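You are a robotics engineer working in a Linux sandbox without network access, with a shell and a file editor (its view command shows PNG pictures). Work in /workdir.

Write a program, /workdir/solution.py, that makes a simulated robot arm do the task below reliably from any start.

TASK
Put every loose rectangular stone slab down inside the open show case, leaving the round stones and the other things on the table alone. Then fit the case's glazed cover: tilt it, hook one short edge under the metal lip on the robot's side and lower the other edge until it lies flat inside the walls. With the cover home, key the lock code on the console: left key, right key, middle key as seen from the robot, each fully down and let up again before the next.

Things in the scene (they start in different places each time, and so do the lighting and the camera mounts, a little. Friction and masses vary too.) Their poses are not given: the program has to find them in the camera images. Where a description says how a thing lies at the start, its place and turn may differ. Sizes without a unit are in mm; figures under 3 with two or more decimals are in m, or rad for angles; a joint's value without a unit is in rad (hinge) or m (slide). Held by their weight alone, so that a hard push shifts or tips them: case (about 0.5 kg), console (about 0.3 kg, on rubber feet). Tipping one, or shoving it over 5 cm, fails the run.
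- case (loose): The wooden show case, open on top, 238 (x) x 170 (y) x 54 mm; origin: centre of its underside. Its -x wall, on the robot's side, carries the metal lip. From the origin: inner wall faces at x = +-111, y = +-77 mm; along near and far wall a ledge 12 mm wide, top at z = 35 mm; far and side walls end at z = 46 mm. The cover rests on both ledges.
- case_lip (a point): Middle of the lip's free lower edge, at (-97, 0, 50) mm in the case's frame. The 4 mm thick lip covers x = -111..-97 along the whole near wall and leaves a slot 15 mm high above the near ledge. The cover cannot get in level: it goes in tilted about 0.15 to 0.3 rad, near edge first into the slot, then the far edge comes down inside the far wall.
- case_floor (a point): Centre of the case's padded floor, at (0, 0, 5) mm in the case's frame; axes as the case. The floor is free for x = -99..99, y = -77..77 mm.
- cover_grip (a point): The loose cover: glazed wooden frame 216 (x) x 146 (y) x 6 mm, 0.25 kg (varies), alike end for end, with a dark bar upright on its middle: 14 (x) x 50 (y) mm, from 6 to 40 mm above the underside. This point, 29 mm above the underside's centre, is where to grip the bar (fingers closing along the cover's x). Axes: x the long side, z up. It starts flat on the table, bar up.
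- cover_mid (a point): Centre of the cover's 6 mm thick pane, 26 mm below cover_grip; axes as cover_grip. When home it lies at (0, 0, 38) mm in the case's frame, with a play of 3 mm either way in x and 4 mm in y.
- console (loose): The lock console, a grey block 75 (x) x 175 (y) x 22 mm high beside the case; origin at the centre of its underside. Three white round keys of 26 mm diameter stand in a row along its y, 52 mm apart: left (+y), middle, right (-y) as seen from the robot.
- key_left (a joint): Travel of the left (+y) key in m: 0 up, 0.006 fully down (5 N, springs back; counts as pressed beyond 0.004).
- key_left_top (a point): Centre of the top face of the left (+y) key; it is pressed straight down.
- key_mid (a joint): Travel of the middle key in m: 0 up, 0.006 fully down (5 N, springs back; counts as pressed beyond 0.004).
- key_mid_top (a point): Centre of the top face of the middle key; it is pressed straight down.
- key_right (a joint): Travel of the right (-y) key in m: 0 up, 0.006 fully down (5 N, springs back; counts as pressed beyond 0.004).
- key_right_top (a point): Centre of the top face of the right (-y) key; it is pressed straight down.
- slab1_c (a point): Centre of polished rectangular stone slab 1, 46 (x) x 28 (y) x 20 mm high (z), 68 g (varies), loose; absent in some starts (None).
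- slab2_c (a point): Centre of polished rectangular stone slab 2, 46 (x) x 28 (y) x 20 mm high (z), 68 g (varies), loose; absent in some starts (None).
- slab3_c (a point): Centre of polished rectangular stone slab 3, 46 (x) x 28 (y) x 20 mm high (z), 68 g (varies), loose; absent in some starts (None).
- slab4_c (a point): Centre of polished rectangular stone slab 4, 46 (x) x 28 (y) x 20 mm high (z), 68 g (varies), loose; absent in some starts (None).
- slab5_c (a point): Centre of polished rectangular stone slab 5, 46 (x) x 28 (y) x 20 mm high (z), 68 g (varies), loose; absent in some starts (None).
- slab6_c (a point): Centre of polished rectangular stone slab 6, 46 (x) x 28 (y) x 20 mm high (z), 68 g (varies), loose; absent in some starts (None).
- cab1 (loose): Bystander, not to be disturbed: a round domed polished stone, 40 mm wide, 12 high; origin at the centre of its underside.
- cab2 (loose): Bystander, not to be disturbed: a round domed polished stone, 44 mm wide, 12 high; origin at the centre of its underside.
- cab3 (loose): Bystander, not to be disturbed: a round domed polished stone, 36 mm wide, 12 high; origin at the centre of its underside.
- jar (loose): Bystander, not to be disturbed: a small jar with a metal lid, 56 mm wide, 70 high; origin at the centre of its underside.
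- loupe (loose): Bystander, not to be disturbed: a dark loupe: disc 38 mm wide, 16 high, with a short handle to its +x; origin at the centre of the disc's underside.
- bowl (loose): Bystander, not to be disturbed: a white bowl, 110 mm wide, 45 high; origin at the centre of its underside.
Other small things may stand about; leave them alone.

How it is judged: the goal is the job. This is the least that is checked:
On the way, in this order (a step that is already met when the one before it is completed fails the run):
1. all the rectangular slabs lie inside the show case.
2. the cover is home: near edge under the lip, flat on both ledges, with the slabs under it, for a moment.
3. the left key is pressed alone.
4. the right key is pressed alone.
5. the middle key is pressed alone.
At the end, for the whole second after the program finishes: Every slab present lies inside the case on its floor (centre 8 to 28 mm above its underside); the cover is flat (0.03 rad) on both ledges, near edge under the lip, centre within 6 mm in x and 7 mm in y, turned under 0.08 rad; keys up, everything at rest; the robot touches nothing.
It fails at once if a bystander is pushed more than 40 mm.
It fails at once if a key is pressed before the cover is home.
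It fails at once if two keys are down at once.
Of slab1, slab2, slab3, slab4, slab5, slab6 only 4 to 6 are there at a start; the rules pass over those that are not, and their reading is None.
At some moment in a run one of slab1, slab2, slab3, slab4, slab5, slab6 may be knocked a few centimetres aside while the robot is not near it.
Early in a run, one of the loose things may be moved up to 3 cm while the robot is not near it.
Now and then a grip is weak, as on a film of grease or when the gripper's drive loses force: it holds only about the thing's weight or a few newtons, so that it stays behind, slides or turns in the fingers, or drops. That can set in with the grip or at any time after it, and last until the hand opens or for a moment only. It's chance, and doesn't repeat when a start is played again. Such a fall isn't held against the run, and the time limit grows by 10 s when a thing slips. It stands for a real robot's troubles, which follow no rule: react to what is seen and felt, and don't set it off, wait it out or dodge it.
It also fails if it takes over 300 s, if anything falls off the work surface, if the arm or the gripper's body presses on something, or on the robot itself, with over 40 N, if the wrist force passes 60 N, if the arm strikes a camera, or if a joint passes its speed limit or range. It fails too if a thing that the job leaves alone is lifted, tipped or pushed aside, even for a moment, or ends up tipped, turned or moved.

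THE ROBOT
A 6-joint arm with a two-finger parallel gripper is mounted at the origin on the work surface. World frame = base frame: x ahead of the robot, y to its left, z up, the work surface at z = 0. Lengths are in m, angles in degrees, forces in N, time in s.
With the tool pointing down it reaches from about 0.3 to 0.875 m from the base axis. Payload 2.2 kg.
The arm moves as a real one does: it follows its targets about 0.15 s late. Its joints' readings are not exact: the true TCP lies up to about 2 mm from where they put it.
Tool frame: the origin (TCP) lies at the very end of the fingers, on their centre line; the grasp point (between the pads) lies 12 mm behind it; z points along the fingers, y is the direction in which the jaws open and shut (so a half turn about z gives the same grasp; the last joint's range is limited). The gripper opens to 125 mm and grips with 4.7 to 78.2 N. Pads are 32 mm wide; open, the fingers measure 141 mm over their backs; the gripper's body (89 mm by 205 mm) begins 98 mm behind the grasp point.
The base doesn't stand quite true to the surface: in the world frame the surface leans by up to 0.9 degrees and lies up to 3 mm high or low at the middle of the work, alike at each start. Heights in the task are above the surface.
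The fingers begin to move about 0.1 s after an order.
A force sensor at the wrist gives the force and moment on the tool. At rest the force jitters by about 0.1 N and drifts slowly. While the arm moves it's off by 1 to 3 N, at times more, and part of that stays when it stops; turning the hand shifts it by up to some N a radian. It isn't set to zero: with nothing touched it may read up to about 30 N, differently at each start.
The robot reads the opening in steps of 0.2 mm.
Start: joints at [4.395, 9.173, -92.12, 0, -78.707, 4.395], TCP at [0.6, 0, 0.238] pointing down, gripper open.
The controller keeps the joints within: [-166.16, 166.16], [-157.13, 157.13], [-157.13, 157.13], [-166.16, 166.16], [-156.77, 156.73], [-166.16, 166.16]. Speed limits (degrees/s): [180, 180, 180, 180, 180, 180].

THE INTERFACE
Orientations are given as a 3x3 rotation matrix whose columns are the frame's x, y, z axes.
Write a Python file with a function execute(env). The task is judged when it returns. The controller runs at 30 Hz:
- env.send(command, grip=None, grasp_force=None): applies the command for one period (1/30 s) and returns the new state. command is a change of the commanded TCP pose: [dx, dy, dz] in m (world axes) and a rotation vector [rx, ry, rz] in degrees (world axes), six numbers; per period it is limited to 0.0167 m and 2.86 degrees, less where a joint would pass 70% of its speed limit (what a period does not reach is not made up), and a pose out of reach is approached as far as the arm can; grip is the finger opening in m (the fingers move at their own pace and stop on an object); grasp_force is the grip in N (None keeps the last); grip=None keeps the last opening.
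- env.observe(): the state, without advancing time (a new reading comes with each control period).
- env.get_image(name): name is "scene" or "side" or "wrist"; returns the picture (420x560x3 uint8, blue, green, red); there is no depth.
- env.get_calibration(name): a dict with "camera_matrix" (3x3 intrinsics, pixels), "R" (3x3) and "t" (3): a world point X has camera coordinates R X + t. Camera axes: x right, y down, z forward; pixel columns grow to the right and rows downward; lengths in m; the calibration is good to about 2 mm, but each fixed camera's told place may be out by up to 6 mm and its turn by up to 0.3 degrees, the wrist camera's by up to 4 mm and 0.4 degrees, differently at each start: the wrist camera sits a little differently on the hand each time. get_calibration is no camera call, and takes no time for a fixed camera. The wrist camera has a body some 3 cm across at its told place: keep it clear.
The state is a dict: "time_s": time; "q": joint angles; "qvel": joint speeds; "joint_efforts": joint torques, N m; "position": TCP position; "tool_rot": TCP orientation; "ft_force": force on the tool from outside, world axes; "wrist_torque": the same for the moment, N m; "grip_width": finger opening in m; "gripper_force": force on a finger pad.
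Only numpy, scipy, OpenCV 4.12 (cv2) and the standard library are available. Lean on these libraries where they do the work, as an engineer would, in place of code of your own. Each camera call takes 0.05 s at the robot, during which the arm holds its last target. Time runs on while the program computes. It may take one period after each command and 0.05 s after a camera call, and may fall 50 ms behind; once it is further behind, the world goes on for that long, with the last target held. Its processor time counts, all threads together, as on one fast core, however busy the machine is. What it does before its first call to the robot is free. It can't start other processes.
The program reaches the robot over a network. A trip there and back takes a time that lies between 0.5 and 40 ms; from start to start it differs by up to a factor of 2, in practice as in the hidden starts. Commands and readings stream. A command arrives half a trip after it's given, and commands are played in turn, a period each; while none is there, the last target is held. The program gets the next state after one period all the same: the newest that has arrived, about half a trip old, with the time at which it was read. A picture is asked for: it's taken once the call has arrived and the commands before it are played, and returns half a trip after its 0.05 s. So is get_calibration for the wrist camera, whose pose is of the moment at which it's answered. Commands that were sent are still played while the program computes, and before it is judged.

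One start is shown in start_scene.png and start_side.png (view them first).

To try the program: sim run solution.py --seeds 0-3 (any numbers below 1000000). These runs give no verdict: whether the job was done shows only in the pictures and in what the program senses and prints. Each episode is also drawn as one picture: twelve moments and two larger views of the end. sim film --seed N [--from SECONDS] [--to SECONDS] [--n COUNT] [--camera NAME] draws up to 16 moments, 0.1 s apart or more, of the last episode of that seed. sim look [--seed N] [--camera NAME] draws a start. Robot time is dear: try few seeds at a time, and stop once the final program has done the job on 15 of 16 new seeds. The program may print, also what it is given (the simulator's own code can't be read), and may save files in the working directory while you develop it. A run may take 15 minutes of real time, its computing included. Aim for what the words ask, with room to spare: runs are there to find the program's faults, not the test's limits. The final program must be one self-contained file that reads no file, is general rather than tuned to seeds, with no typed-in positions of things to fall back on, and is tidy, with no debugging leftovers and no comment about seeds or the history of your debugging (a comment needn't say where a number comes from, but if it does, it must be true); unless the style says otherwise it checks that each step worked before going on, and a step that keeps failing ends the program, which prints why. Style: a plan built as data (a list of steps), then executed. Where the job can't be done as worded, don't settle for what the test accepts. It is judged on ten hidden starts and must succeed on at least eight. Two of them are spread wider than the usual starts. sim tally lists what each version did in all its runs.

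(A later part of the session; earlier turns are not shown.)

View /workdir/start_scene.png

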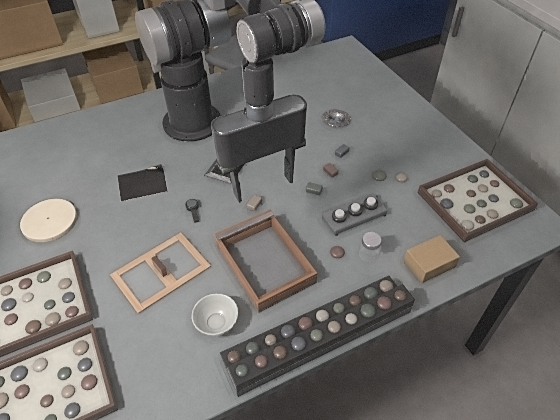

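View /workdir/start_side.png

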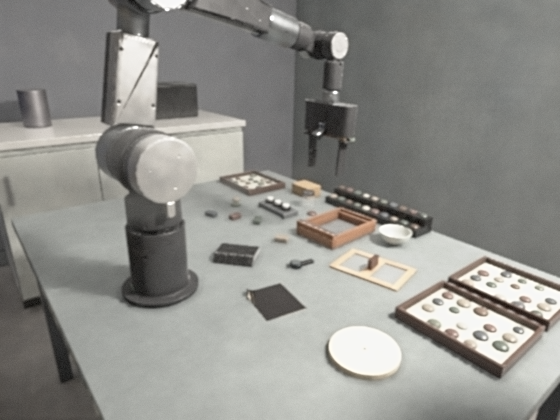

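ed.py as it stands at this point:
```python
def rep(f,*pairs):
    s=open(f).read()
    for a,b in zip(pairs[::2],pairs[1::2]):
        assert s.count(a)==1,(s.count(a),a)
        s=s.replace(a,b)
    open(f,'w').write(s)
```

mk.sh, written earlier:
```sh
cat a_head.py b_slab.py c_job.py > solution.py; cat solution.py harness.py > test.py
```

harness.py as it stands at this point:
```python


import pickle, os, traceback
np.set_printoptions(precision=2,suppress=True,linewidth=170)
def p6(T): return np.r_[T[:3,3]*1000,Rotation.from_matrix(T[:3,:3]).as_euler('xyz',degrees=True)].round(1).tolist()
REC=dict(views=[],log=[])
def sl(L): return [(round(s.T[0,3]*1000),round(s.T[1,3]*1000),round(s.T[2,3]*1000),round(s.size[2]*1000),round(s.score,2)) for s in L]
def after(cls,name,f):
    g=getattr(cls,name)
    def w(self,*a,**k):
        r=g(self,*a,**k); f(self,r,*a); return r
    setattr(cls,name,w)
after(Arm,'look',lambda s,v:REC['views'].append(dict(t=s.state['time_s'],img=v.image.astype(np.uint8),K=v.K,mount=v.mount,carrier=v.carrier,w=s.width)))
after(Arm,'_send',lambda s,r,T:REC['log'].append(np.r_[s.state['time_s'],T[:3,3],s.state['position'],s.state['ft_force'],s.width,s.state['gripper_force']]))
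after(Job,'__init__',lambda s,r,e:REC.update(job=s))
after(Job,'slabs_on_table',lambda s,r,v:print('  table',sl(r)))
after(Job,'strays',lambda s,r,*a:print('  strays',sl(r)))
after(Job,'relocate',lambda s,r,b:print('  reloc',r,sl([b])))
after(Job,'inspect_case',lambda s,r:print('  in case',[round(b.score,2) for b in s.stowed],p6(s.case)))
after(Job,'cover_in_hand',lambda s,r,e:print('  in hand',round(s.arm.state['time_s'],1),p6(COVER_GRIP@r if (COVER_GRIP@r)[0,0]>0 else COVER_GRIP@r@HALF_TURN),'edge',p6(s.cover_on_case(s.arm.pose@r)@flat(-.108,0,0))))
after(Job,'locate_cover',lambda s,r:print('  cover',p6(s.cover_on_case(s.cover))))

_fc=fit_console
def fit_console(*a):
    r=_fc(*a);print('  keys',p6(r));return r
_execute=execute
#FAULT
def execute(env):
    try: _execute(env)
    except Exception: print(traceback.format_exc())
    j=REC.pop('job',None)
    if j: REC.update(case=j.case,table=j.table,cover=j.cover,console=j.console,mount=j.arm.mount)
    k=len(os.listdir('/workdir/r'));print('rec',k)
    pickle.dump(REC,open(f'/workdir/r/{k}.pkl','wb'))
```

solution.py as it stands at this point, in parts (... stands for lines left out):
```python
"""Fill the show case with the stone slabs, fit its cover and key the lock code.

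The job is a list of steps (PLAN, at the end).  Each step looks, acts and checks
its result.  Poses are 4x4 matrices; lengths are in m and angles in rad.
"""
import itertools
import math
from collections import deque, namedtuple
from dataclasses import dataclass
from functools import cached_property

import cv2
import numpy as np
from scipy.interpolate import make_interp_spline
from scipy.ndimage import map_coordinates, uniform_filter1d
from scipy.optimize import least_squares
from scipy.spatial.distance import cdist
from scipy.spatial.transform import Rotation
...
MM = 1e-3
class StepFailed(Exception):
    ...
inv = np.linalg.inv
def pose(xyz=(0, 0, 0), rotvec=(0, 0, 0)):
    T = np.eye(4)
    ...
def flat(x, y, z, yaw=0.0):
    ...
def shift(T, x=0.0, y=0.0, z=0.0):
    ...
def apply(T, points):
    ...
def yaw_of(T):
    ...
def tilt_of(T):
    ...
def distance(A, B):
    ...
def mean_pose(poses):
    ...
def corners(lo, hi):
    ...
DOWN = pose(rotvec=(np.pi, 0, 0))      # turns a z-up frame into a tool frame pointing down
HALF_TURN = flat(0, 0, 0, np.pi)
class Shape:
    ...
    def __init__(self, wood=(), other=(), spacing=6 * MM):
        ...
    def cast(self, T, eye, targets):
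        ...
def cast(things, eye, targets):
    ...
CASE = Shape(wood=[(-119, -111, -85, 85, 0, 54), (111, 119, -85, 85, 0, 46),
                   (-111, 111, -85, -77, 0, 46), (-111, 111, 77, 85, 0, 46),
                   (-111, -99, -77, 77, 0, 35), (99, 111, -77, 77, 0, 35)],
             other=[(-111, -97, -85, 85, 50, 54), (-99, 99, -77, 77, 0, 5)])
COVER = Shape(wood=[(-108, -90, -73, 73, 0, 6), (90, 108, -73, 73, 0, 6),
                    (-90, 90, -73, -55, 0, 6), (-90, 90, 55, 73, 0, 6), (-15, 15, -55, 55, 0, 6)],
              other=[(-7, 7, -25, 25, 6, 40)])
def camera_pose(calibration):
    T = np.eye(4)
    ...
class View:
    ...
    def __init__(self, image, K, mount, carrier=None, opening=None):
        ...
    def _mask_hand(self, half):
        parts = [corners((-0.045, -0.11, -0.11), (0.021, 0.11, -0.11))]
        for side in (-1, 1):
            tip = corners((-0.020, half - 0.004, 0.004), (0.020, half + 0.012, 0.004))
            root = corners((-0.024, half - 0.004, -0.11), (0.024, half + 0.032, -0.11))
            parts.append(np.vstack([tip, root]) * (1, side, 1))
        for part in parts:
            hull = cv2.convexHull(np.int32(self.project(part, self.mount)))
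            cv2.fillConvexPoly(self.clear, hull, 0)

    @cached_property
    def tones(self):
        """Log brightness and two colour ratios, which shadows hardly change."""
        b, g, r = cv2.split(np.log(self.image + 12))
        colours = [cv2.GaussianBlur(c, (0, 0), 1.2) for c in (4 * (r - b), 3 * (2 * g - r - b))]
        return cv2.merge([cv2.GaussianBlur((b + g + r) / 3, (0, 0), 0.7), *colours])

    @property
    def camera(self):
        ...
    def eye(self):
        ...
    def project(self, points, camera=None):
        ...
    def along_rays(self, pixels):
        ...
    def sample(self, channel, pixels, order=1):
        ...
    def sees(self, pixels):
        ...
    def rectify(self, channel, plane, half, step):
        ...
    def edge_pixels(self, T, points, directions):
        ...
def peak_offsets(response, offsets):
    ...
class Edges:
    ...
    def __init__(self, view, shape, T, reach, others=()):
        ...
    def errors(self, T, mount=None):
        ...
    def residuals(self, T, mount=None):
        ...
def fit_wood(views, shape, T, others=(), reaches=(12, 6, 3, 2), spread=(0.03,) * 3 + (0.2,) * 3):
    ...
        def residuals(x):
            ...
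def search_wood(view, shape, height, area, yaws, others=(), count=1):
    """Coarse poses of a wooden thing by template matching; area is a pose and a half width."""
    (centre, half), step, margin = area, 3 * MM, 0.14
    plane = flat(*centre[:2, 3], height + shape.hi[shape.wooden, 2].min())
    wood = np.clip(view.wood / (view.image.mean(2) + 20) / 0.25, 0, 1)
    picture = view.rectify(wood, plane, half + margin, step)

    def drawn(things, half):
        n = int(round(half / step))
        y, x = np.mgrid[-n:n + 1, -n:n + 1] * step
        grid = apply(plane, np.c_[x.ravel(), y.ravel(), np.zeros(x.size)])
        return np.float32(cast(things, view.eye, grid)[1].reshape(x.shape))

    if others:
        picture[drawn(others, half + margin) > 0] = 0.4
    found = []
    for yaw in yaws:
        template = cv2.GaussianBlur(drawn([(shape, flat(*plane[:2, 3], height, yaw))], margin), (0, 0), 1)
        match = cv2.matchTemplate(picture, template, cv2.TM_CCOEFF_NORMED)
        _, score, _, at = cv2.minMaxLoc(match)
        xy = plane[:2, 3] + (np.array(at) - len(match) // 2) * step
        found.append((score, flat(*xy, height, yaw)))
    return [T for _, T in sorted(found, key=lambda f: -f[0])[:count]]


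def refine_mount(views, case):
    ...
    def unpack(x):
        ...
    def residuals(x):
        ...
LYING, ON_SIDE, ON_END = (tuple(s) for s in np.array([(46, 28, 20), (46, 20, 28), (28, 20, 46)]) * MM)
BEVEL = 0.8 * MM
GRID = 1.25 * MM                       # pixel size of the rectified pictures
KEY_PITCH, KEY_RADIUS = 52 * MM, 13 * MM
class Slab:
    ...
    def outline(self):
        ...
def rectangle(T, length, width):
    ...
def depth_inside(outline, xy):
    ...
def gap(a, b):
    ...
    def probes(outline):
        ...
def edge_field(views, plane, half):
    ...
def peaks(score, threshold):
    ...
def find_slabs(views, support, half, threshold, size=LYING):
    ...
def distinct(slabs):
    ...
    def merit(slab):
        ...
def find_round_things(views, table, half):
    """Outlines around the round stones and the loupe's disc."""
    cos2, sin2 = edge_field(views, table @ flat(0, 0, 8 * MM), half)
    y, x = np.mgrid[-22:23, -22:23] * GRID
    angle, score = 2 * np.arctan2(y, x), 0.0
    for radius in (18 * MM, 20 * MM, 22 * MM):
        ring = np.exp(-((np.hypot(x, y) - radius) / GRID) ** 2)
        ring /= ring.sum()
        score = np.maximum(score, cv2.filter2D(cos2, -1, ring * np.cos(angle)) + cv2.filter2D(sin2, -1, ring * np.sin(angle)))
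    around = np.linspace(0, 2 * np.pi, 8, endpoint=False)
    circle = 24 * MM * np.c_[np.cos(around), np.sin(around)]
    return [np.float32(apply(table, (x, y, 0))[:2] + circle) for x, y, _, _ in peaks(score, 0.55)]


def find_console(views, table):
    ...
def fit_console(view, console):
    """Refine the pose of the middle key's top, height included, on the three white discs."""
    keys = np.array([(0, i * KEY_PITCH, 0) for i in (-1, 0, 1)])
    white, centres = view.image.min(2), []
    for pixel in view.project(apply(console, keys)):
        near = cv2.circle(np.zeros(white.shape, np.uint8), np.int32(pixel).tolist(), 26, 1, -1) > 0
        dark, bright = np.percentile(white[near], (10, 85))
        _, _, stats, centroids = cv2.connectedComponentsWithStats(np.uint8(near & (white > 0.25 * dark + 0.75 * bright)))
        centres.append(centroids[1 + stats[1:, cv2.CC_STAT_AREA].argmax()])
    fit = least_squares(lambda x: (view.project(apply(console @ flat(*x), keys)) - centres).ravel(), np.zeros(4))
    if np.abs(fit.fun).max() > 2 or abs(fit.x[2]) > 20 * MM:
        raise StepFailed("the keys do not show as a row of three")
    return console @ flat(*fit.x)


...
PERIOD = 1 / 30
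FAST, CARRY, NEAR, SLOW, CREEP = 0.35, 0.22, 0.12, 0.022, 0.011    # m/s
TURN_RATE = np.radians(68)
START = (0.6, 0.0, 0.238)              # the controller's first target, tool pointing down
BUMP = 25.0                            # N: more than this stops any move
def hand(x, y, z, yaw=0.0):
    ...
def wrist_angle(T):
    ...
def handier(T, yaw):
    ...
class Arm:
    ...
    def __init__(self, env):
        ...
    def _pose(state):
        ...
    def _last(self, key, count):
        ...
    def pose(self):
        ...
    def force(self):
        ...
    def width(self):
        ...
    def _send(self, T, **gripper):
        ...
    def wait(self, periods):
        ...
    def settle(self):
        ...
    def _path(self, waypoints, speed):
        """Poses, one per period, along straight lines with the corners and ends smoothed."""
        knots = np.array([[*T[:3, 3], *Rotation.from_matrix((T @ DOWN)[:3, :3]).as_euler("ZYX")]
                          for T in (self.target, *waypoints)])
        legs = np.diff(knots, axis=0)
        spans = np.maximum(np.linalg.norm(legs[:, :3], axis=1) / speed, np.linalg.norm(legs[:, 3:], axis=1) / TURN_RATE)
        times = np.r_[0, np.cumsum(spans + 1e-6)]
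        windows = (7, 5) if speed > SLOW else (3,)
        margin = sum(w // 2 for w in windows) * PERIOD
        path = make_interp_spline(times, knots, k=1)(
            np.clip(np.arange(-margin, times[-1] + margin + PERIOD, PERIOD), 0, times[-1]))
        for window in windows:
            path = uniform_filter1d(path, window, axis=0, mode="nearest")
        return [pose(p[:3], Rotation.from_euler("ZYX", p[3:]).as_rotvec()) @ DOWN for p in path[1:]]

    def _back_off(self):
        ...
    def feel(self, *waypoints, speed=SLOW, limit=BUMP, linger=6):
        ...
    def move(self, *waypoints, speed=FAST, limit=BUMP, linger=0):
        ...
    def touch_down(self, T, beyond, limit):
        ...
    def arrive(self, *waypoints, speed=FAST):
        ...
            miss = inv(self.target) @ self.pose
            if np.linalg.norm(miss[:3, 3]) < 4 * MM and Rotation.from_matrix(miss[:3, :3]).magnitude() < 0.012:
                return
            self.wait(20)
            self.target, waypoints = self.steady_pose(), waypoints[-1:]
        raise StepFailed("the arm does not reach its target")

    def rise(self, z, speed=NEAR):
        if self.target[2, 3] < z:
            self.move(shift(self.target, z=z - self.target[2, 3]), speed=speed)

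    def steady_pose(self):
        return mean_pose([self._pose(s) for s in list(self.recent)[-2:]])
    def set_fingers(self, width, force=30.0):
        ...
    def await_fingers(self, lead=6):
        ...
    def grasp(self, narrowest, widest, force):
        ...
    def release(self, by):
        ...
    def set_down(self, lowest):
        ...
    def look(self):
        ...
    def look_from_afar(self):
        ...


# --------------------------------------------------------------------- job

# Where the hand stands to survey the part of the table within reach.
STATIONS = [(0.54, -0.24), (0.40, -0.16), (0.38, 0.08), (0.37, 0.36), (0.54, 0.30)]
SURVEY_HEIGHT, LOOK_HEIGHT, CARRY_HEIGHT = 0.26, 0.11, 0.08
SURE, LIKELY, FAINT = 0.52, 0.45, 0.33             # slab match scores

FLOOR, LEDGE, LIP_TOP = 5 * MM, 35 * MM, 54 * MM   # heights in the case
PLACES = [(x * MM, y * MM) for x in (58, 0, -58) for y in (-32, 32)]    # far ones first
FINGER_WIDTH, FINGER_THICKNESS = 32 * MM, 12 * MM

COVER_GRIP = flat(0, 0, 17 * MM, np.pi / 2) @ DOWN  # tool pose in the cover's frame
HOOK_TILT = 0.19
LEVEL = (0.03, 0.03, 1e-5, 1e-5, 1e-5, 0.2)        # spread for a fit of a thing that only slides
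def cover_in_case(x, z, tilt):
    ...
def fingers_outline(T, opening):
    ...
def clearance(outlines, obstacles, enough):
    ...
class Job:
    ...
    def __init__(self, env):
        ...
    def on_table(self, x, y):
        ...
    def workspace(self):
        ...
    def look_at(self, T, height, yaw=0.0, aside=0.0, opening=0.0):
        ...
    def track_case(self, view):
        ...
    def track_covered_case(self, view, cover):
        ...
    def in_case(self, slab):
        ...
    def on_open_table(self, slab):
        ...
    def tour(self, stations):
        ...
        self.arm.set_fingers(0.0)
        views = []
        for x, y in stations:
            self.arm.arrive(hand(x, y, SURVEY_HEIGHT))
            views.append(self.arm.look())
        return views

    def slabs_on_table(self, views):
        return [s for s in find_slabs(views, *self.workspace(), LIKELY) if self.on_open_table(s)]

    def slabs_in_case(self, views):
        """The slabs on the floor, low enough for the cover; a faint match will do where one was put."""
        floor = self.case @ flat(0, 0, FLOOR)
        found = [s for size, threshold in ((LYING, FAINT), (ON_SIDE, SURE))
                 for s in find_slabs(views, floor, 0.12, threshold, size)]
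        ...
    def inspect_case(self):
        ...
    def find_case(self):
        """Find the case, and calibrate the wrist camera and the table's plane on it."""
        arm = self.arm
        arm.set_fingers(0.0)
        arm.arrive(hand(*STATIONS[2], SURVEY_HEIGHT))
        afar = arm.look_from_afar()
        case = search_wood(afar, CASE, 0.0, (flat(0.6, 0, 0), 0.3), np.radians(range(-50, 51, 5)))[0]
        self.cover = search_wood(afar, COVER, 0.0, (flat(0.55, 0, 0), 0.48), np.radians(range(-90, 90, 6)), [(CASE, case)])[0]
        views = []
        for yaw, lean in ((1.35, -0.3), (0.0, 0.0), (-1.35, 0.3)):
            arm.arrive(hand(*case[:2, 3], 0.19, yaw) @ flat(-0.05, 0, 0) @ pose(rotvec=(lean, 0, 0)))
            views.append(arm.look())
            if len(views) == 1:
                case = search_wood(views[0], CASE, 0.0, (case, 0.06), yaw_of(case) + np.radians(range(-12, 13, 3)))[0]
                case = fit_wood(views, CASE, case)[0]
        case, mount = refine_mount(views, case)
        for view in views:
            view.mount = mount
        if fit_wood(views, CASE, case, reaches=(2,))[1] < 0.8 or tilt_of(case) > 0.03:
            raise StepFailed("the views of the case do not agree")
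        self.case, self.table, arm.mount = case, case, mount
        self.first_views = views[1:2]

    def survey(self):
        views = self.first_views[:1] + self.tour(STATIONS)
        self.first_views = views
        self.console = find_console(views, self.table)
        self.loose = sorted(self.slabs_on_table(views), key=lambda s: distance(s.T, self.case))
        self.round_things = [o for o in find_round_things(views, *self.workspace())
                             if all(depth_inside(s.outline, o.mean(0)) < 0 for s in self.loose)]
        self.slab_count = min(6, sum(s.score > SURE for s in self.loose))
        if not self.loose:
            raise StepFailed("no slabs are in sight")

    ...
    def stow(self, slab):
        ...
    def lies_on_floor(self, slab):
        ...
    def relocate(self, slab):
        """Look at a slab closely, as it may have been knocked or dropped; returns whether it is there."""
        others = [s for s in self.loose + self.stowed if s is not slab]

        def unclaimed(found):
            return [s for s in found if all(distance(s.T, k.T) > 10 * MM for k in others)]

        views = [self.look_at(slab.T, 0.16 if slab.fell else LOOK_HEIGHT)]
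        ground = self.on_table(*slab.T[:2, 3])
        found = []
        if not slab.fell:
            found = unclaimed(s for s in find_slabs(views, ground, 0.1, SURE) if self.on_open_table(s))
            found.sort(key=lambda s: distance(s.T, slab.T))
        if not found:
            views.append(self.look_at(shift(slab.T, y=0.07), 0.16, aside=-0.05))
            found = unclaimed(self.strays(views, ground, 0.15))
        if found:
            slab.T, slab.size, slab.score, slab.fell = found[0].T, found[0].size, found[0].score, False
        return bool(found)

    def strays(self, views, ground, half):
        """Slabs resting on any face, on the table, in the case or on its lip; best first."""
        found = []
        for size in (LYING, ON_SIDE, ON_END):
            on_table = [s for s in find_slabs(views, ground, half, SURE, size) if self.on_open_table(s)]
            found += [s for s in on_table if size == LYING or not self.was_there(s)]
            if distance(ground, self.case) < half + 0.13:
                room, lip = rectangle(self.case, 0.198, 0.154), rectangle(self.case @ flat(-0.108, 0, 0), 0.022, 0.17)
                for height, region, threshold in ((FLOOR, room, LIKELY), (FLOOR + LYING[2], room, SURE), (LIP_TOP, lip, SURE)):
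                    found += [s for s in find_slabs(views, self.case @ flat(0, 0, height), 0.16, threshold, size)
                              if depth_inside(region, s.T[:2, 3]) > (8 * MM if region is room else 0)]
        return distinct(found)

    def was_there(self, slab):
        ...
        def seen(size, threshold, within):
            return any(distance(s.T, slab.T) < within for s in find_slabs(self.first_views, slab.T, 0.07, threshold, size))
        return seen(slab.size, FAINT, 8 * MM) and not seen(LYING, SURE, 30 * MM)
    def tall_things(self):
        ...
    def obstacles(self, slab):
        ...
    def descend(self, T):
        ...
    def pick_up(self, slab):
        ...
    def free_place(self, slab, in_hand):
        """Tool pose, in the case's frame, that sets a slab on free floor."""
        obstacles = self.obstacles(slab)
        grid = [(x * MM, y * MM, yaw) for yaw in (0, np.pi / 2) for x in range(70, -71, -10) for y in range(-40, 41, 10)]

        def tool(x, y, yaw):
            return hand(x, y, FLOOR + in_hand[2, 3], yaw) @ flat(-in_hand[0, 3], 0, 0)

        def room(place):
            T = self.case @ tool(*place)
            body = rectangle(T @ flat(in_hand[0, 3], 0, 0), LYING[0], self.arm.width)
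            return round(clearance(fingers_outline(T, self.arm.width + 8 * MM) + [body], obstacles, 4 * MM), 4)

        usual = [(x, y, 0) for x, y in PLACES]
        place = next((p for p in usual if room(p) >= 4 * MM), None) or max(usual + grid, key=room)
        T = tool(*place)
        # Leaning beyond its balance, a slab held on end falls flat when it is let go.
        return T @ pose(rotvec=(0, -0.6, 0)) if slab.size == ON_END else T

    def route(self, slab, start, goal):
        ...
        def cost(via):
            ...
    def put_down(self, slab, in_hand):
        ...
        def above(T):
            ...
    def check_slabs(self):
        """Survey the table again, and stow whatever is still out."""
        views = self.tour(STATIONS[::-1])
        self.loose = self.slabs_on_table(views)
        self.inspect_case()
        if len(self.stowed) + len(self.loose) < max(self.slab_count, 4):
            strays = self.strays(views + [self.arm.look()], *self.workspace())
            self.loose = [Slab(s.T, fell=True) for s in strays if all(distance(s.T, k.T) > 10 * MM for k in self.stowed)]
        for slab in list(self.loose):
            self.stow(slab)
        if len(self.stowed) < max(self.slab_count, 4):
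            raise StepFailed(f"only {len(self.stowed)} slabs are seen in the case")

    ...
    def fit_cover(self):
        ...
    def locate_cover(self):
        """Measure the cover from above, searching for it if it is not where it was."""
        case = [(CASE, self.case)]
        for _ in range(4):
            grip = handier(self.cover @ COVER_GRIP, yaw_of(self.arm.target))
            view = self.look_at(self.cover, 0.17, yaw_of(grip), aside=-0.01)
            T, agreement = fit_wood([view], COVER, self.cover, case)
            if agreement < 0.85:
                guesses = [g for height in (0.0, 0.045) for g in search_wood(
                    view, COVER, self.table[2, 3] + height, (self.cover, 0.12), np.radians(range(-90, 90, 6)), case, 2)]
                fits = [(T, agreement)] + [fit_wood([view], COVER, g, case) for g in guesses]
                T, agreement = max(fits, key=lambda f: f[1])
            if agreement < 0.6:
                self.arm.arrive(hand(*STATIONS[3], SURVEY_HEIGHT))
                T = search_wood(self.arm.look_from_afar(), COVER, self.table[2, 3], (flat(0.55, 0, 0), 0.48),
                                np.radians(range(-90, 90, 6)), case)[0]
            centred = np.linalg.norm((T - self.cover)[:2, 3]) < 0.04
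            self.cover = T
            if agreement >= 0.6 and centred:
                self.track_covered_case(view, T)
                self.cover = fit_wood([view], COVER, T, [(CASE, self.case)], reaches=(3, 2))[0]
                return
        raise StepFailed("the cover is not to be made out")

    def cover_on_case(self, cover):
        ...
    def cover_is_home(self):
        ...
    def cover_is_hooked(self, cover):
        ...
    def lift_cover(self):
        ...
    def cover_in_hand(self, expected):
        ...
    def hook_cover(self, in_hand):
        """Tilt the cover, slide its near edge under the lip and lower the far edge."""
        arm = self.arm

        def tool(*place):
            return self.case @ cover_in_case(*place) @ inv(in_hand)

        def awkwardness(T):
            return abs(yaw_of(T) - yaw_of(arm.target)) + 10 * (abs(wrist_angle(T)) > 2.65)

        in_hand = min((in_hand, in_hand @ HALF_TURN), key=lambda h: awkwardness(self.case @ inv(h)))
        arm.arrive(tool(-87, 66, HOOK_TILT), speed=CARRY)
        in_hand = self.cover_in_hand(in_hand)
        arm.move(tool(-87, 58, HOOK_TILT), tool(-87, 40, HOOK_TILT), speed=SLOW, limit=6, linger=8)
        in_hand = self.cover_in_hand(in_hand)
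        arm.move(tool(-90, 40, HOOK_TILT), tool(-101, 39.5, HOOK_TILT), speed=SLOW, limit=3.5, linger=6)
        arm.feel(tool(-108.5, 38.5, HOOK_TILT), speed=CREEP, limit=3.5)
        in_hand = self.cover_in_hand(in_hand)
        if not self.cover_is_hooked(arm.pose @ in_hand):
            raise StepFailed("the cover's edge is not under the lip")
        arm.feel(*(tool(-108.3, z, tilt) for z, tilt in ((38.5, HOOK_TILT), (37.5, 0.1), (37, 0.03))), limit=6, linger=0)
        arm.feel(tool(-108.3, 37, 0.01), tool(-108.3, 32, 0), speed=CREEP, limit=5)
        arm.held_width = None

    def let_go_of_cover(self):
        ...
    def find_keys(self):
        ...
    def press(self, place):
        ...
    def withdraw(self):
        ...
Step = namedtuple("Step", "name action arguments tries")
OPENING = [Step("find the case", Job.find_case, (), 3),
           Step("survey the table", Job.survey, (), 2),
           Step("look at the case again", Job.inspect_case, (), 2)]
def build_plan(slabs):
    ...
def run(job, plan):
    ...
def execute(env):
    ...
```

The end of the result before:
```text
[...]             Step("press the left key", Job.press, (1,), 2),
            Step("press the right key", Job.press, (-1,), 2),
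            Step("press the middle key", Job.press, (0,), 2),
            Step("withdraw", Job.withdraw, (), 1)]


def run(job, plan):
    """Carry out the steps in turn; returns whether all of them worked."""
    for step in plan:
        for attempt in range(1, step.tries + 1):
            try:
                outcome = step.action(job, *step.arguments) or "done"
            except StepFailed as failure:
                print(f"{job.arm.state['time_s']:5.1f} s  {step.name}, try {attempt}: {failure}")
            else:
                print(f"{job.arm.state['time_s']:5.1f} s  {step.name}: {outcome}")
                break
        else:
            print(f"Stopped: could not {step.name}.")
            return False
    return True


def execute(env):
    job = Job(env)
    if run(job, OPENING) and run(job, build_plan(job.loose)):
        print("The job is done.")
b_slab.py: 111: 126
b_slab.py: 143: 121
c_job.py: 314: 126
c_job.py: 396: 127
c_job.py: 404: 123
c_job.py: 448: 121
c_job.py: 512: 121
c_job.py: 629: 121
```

```bash
cd /workdir; python3 - <<'E'
from ed import rep
rep('a_head.py','import itertools\n','import copy\nimport itertools\n',
'''        for part in parts:
            hull = cv2.convexHull(np.int32(self.project(part, self.mount)))
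            cv2.fillConvexPoly(self.clear, hull, 0)
''','''        for part in parts:
            self._mask(self.project(part, self.mount))

    def _mask(self, pixels):
        cv2.fillConvexPoly(self.clear, cv2.convexHull(np.int32(pixels)), 0)

    def without(self, points):
        """A copy that leaves out what a convex body, given by its corners, hides."""
        view = copy.copy(self)
        view.clear = self.clear.copy()
        view._mask(self.project(points))
        return view
''')
rep('b_slab.py','''        score = np.maximum(score, cv2.filter2D(cos2, -1, ring * np.cos(angle)) + cv2.filter2D(sin2, -1, ring * np.sin(angle)))
''','''        radial = cv2.filter2D(cos2, -1, ring * np.cos(angle)) + cv2.filter2D(sin2, -1, ring * np.sin(angle))
        score = np.maximum(score, radial)
''','''        _, _, stats, centroids = cv2.connectedComponentsWithStats(np.uint8(near & (white > 0.25 * dark + 0.75 * bright)))
''','''        disc = near & (white > 0.25 * dark + 0.75 * bright)
        _, _, stats, centroids = cv2.connectedComponentsWithStats(np.uint8(disc))
''')
rep('c_job.py',
'''    def slabs_on_table(self, views):
        return [s for s in find_slabs(views, *self.workspace(), LIKELY) if self.on_open_table(s)]
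''','''    def slabs_on_table(self, views, ground, half, threshold, size=LYING):
        walls = apply(self.case, corners((-0.117, -0.083, size[2]), (0.117, 0.083, 0.046)))
        views = [view.without(walls) for view in views]
        return [s for s in find_slabs(views, ground, half, threshold, size) if self.on_open_table(s)]
''',
'sorted(self.slabs_on_table(views), key=lambda s: distance(s.T, self.case))','self.slabs_on_table(views, *self.workspace(), LIKELY)\n        self.loose.sort(key=lambda s: distance(s.T, self.case))',
'self.loose = self.slabs_on_table(views)\n','self.loose = self.slabs_on_table(views, *self.workspace(), LIKELY)\n',
'unclaimed(s for s in find_slabs(views, ground, 0.1, SURE) if self.on_open_table(s))','unclaimed(self.slabs_on_table(views, ground, 0.1, SURE))',
'[s for s in find_slabs(views, ground, half, SURE, size) if self.on_open_table(s)]','self.slabs_on_table(views, ground, half, SURE, size)',
'''        found = []
        for size in (LYING, ON_SIDE, ON_END):''','''        room, lip = rectangle(self.case, 0.182, 0.138), rectangle(self.case @ flat(-0.108, 0, 0), 0.022, 0.17)
        supports = ((FLOOR, room, LIKELY), (FLOOR + LYING[2], room, SURE), (LIP_TOP, lip, SURE))
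        found = []
        for size in (LYING, ON_SIDE, ON_END):''',
'''                room, lip = rectangle(self.case, 0.198, 0.154), rectangle(self.case @ flat(-0.108, 0, 0), 0.022, 0.17)
                for height, region, threshold in ((FLOOR, room, LIKELY), (FLOOR + LYING[2], room, SURE), (LIP_TOP, lip, SURE)):
''','''                for height, region, threshold in supports:
''','> (8 * MM if region is room else 0)]','> 0]',
'in the case or on its lip; best first','in the case, on each other or on the lip',
'''            return any(distance(s.T, slab.T) < within for s in find_slabs(self.first_views, slab.T, 0.07, threshold, size))
''','''            earlier = find_slabs(self.first_views, slab.T, 0.07, threshold, size)
            return any(distance(s.T, slab.T) < within for s in earlier)

''',
'''        spans = np.maximum(np.linalg.norm(legs[:, :3], axis=1) / speed, np.linalg.norm(legs[:, 3:], axis=1) / TURN_RATE)
''','''        spans = (np.linalg.norm(legs.reshape(-1, 2, 3), axis=2) / (speed, TURN_RATE)).max(1)
''',
'''        self.cover = search_wood(afar, COVER, 0.0, (flat(0.55, 0, 0), 0.48), np.radians(range(-90, 90, 6)), [(CASE, case)])[0]
''','''        self.cover = search_wood(afar, COVER, 0.0, IN_REACH, ANY_TURN, [(CASE, case)])[0]
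''',
'''search_wood(afar, CASE, 0.0, (flat(0.6, 0, 0), 0.3), np''','''search_wood(afar, CASE, 0.0, (IN_REACH[0], 0.33), np''',
'''                guesses = [g for height in (0.0, 0.045) for g in search_wood(
                    view, COVER, self.table[2, 3] + height, (self.cover, 0.12), np.radians(range(-90, 90, 6)), case, 2)]
''','''                guesses = [g for height in self.table[2, 3] + np.array([0.0, 0.045])
                           for g in search_wood(view, COVER, height, (self.cover, 0.12), ANY_TURN, case, 2)]
''',
'''COVER, self.table[2, 3], (flat(0.55, 0, 0), 0.48),
                                np.radians(range(-90, 90, 6)), case)[0]''','''COVER, self.table[2, 3], IN_REACH, ANY_TURN, case)[0]''',
'''SURE, LIKELY, FAINT =''','''IN_REACH = (flat(0.55, 0, 0), 0.48)                # centre and half width of a search from afar
ANY_TURN = np.radians(range(-90, 90, 6))
SURE, LIKELY, FAINT =''',
'''        grid = [(x * MM, y * MM, yaw) for yaw in (0, np.pi / 2) for x in range(70, -71, -10) for y in range(-40, 41, 10)]
''','''        grid = [(x * MM, y * MM, yaw) for yaw in (0, np.pi / 2)
                for x in range(70, -71, -10) for y in range(-40, 41, 10)]
''',
'''            self.loose = [Slab(s.T, fell=True) for s in strays if all(distance(s.T, k.T) > 10 * MM for k in self.stowed)]
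''','''            self.loose = [Slab(s.T, fell=True) for s in strays
                          if all(distance(s.T, k.T) > 10 * MM for k in self.stowed)]
''',
'''        arm.arrive(tool(-87, 66, HOOK_TILT), speed=CARRY)
        in_hand = self.cover_in_hand(in_hand)
        arm.move(tool(-87, 58, HOOK_TILT), tool(-87, 40, HOOK_TILT), speed=SLOW, limit=6, linger=8)
''','''        arm.arrive(tool(-87, 85, 0.0), speed=CARRY)
        in_hand = self.cover_in_hand(in_hand)
        arm.move(tool(-87, 64, HOOK_TILT), speed=NEAR, linger=8)
        in_hand = self.cover_in_hand(in_hand)
        arm.move(tool(-87, 58, HOOK_TILT), tool(-87, 40, HOOK_TILT), speed=SLOW, limit=6, linger=8)
''',
'''        arm.feel(*(tool(-108.3, z, tilt) for z, tilt in ((38.5, HOOK_TILT), (37.5, 0.1), (37, 0.03))), limit=6, linger=0)
''','''        arm.feel(tool(-108.3, 38.5, HOOK_TILT), tool(-108.3, 37.5, 0.1), tool(-108.3, 37, 0.03), limit=6, linger=0)
''',
'    def rise(self, z, speed=NEAR):','    def rise(self, z):','z - self.target[2, 3]), speed=speed)','z - self.target[2, 3]), speed=NEAR)',
)
rep('harness.py',"lambda s,r,v:print('  table',sl(r))","lambda s,r,v,g,h,*a:h>.3 and print('  table',sl(r))")
E
sh mk.sh; awk 'length>120{print FILENAME": "FNR": "length}' solution.py
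cat > stand.py <<'E'
_bp=build_plan
def stand(j,slab,axis):
    a=j.arm;j.relocate(slab)
    T=handier(hand(*slab.T[:2,3],slab.T[2,3]+.010,yaw_of(slab.T)+(1-axis)*np.pi/2),0)
    def tool(ang,dz): return shift(T@pose(rotvec=(0,ang,0))@flat(0,0,-.006),z=dz)
    a.set_fingers(slab.size[axis]+.016);a.arrive(tool(.7,.06));a.feel(tool(.7,.0),limit=4);a.grasp(.017,.05,40)
    a.arrive(tool(.7,.05),speed=NEAR);a.arrive(tool(.7-np.pi/2,.05));a.feel(tool(.7-np.pi/2,0),limit=3);a.release(.016);a.rise(.1)
def build_plan(s):
    far=sorted(s,key=lambda b:-b.T[1,3])
    return [Step('on end',stand,(far[0],1),1),Step('on side',stand,(far[1],0),1)]+_bp(s)
E
python3 -c "
open('testf.py','w').write(open('test.py').read().replace('#FAULT',open('stand.py').read()))"; sim run testf.py --seeds 102 > o1.txt & sleep 1; wait; cat o1.txt; sim run test.py --seeds 114
```

```text
seed 102: ran (168.57 s, 5.64 s of it while the program computed)
  peaks (forces smoothed over 0.04 s; joint_speed as a share of its limit): {'wrist_N': 13.02, 'joint_speed': 0.66}
  printed:
      9.9 s  find the case: done
      table [(498, -5, 2, 20, 0.78), (382, 322, 0, 20, 0.71), (464, 412, -1, 20, 0.69), (576, 110, 1, 20, 0.51)]
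     17.9 s  survey the table: done
     22.2 s  look at the case again: done
      reloc True [(462, 415, -1, 20, 0.75)]
     37.1 s  on end: done
      reloc True [(381, 324, 0, 20, 0.8)]
     51.7 s  on side: done
      reloc True [(498, -4, 2, 20, 0.84)]
      in case [0.85] [672.5, -77.7, 1.3, -0.5, 0.4, -3.4]
     67.2 s  stow slab 1: done
      reloc True [(576, 109, 1, 20, 0.72)]
      in case [0.85, 0.69] [672.6, -77.7, 1.3, -0.5, 0.4, -3.4]
     81.9 s  stow slab 2: done
      strays [(385, 322, 0, 28, 0.81)]
      reloc True [(385, 322, 0, 28, 0.81)]
      in case [0.86, 0.84, 0.69] [672.3, -77.7, 1.3, -0.5, 0.4, -3.4]
    100.5 s  stow slab 3: done
      strays [(467, 411, -1, 46, 0.7)]
      reloc True [(467, 411, -1, 46, 0.7)]
      in case [0.85, 0.76, 0.81, 0.7] [672.4, -77.7, 1.3, -0.5, 0.4, -3.4]
    120.6 s  stow slab 4: done
      table []
      in case [0.85, 0.79, 0.84, 0.75] [672.3, -77.8, 1.3, -0.5, 0.4, -3.3]
    131.0 s  check that every slab is in the case: done
      cover [-150.7, -266.3, -2.4, 0.0, -0.3, -0.3]
      in hand 138.5 [-0.3, 0.6, -0.7, 0.1, -0.0, 0.1] edge [-260.2, -265.9, 79.0, 0.1, -0.2, -0.2]
      in hand 140.8 [-0.1, 0.5, -0.8, 0.1, -0.0, 0.1] edge [-87.1, -1.4, 85.7, 0.1, 0.0, -0.0]
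      in hand 141.6 [-0.3, 0.5, -0.3, -0.1, -0.0, 0.1] edge [-87.2, -0.1, 66.0, -0.2, -10.8, -0.0]
      in hand 143.2 [-0.3, 0.5, -0.2, -0.2, -0.0, 0.1] edge [-87.1, -0.1, 40.8, -0.1, -10.9, 0.0]
      in hand 145.1 [-0.4, 0.5, -0.4, 0.1, 0.0, 0.1] edge [-108.3, -0.2, 38.8, 0.3, -10.9, -0.0]
      cover [0.8, -0.2, 36.4, -0.7, -0.4, 0.1]
    149.6 s  fit the cover: done
      keys [679.4, 194.8, 42.2, 0.0, 0.0, 5.2]
    152.0 s  find the keys: done
    156.8 s  press the left key: done
    161.6 s  press the right key: done
    165.9 s  press the middle key: done
    167.2 s  withdraw: done
    The job is done.
    rec 9
seed 102 drawn, picture: /workdir/pics/film_12_102.png
1 run
seed 114: ran (166.66 s, 6.86 s of it while the program computed)
  peaks (forces smoothed over 0.04 s; joint_speed as a share of its limit): {'wrist_N': 13.53, 'joint_speed': 0.53}
  printed:
     10.0 s  find the case: done
      table [(392, 366, 0, 20, 0.79), (438, -9, 2, 20, 0.73), (484, 256, 0, 20, 0.69), (436, 114, 2, 20, 0.68), (406, 215, 1, 20, 0.65), (490, 141, 1, 20, 0.61)]
     18.1 s  survey the table: done
     23.2 s  look at the case again: done
      reloc True [(438, -7, 2, 20, 0.79)]
      in case [0.85] [649.8, -50.8, 1.8, -0.4, 0.3, 3.6]
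     38.8 s  stow slab 1: done
      reloc True [(489, 141, 1, 20, 0.72)]
      in case [0.84, 0.79] [649.8, -50.8, 1.8, -0.4, 0.3, 3.6]
     54.1 s  stow slab 2: done
      reloc True [(436, 114, 2, 20, 0.78)]
      in case [0.85, 0.79, 0.76] [650.0, -50.9, 1.8, -0.4, 0.3, 3.6]
     69.9 s  stow slab 3: done
      reloc True [(484, 256, 0, 20, 0.73)]
      in case [0.86, 0.8, 0.77, 0.69] [649.8, -50.8, 1.8, -0.4, 0.3, 3.6]
     85.8 s  stow slab 4: done
      reloc True [(404, 216, 1, 20, 0.75)]
      in case [0.86, 0.8, 0.77, 0.7, 0.7] [649.9, -50.8, 1.8, -0.4, 0.3, 3.6]
    102.4 s  stow slab 5: done
      reloc True [(391, 366, 0, 20, 0.82)]
      in case [0.85, 0.81, 0.78, 0.76, 0.7, 0.67] [649.7, -50.8, 1.8, -0.4, 0.3, 3.6]
    119.2 s  stow slab 6: done
      table []
      in case [0.87, 0.81, 0.79, 0.78, 0.69, 0.69] [649.7, -50.9, 1.8, -0.4, 0.3, 3.6]
    129.8 s  check that every slab is in the case: done
      cover [-194.4, -218.4, -1.3, 0.0, 0.2, -31.0]
      in hand 136.8 [0.2, -0.0, -1.0, 0.1, -0.0, 0.1] edge [-287.9, -163.4, 80.6, 0.1, 0.2, -30.9]
      in hand 139.0 [0.3, 0.0, -1.5, 0.3, -0.0, 0.2] edge [-87.5, -0.6, 85.1, 0.2, 0.0, 0.1]
      in hand 139.8 [0.1, 0.1, -0.5, 0.1, -0.0, 0.1] edge [-87.3, 0.6, 66.5, -0.3, -10.8, -0.1]
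      in hand 141.4 [0.1, 0.1, -0.5, -0.0, -0.0, 0.1] edge [-87.1, 0.1, 40.7, -0.1, -10.9, 0.1]
      in hand 143.3 [0.1, -0.0, -0.9, 0.2, 0.0, 0.1] edge [-108.4, -0.1, 38.7, 0.2, -10.9, 0.0]
      cover [0.2, 0.1, 35.8, -0.1, 0.5, 0.1]
    147.8 s  fit the cover: done
      keys [633.4, 248.5, 42.7, 0.0, 0.0, 4.2]
    149.9 s  find the keys: done
    154.9 s  press the left key: done
    159.6 s  press the right key: done
    164.0 s  press the middle key: done
    165.3 s  withdraw: done
    The job is done.
    rec 10
seed 114 drawn, picture: /workdir/pics/film_13_114.png
1 run
```

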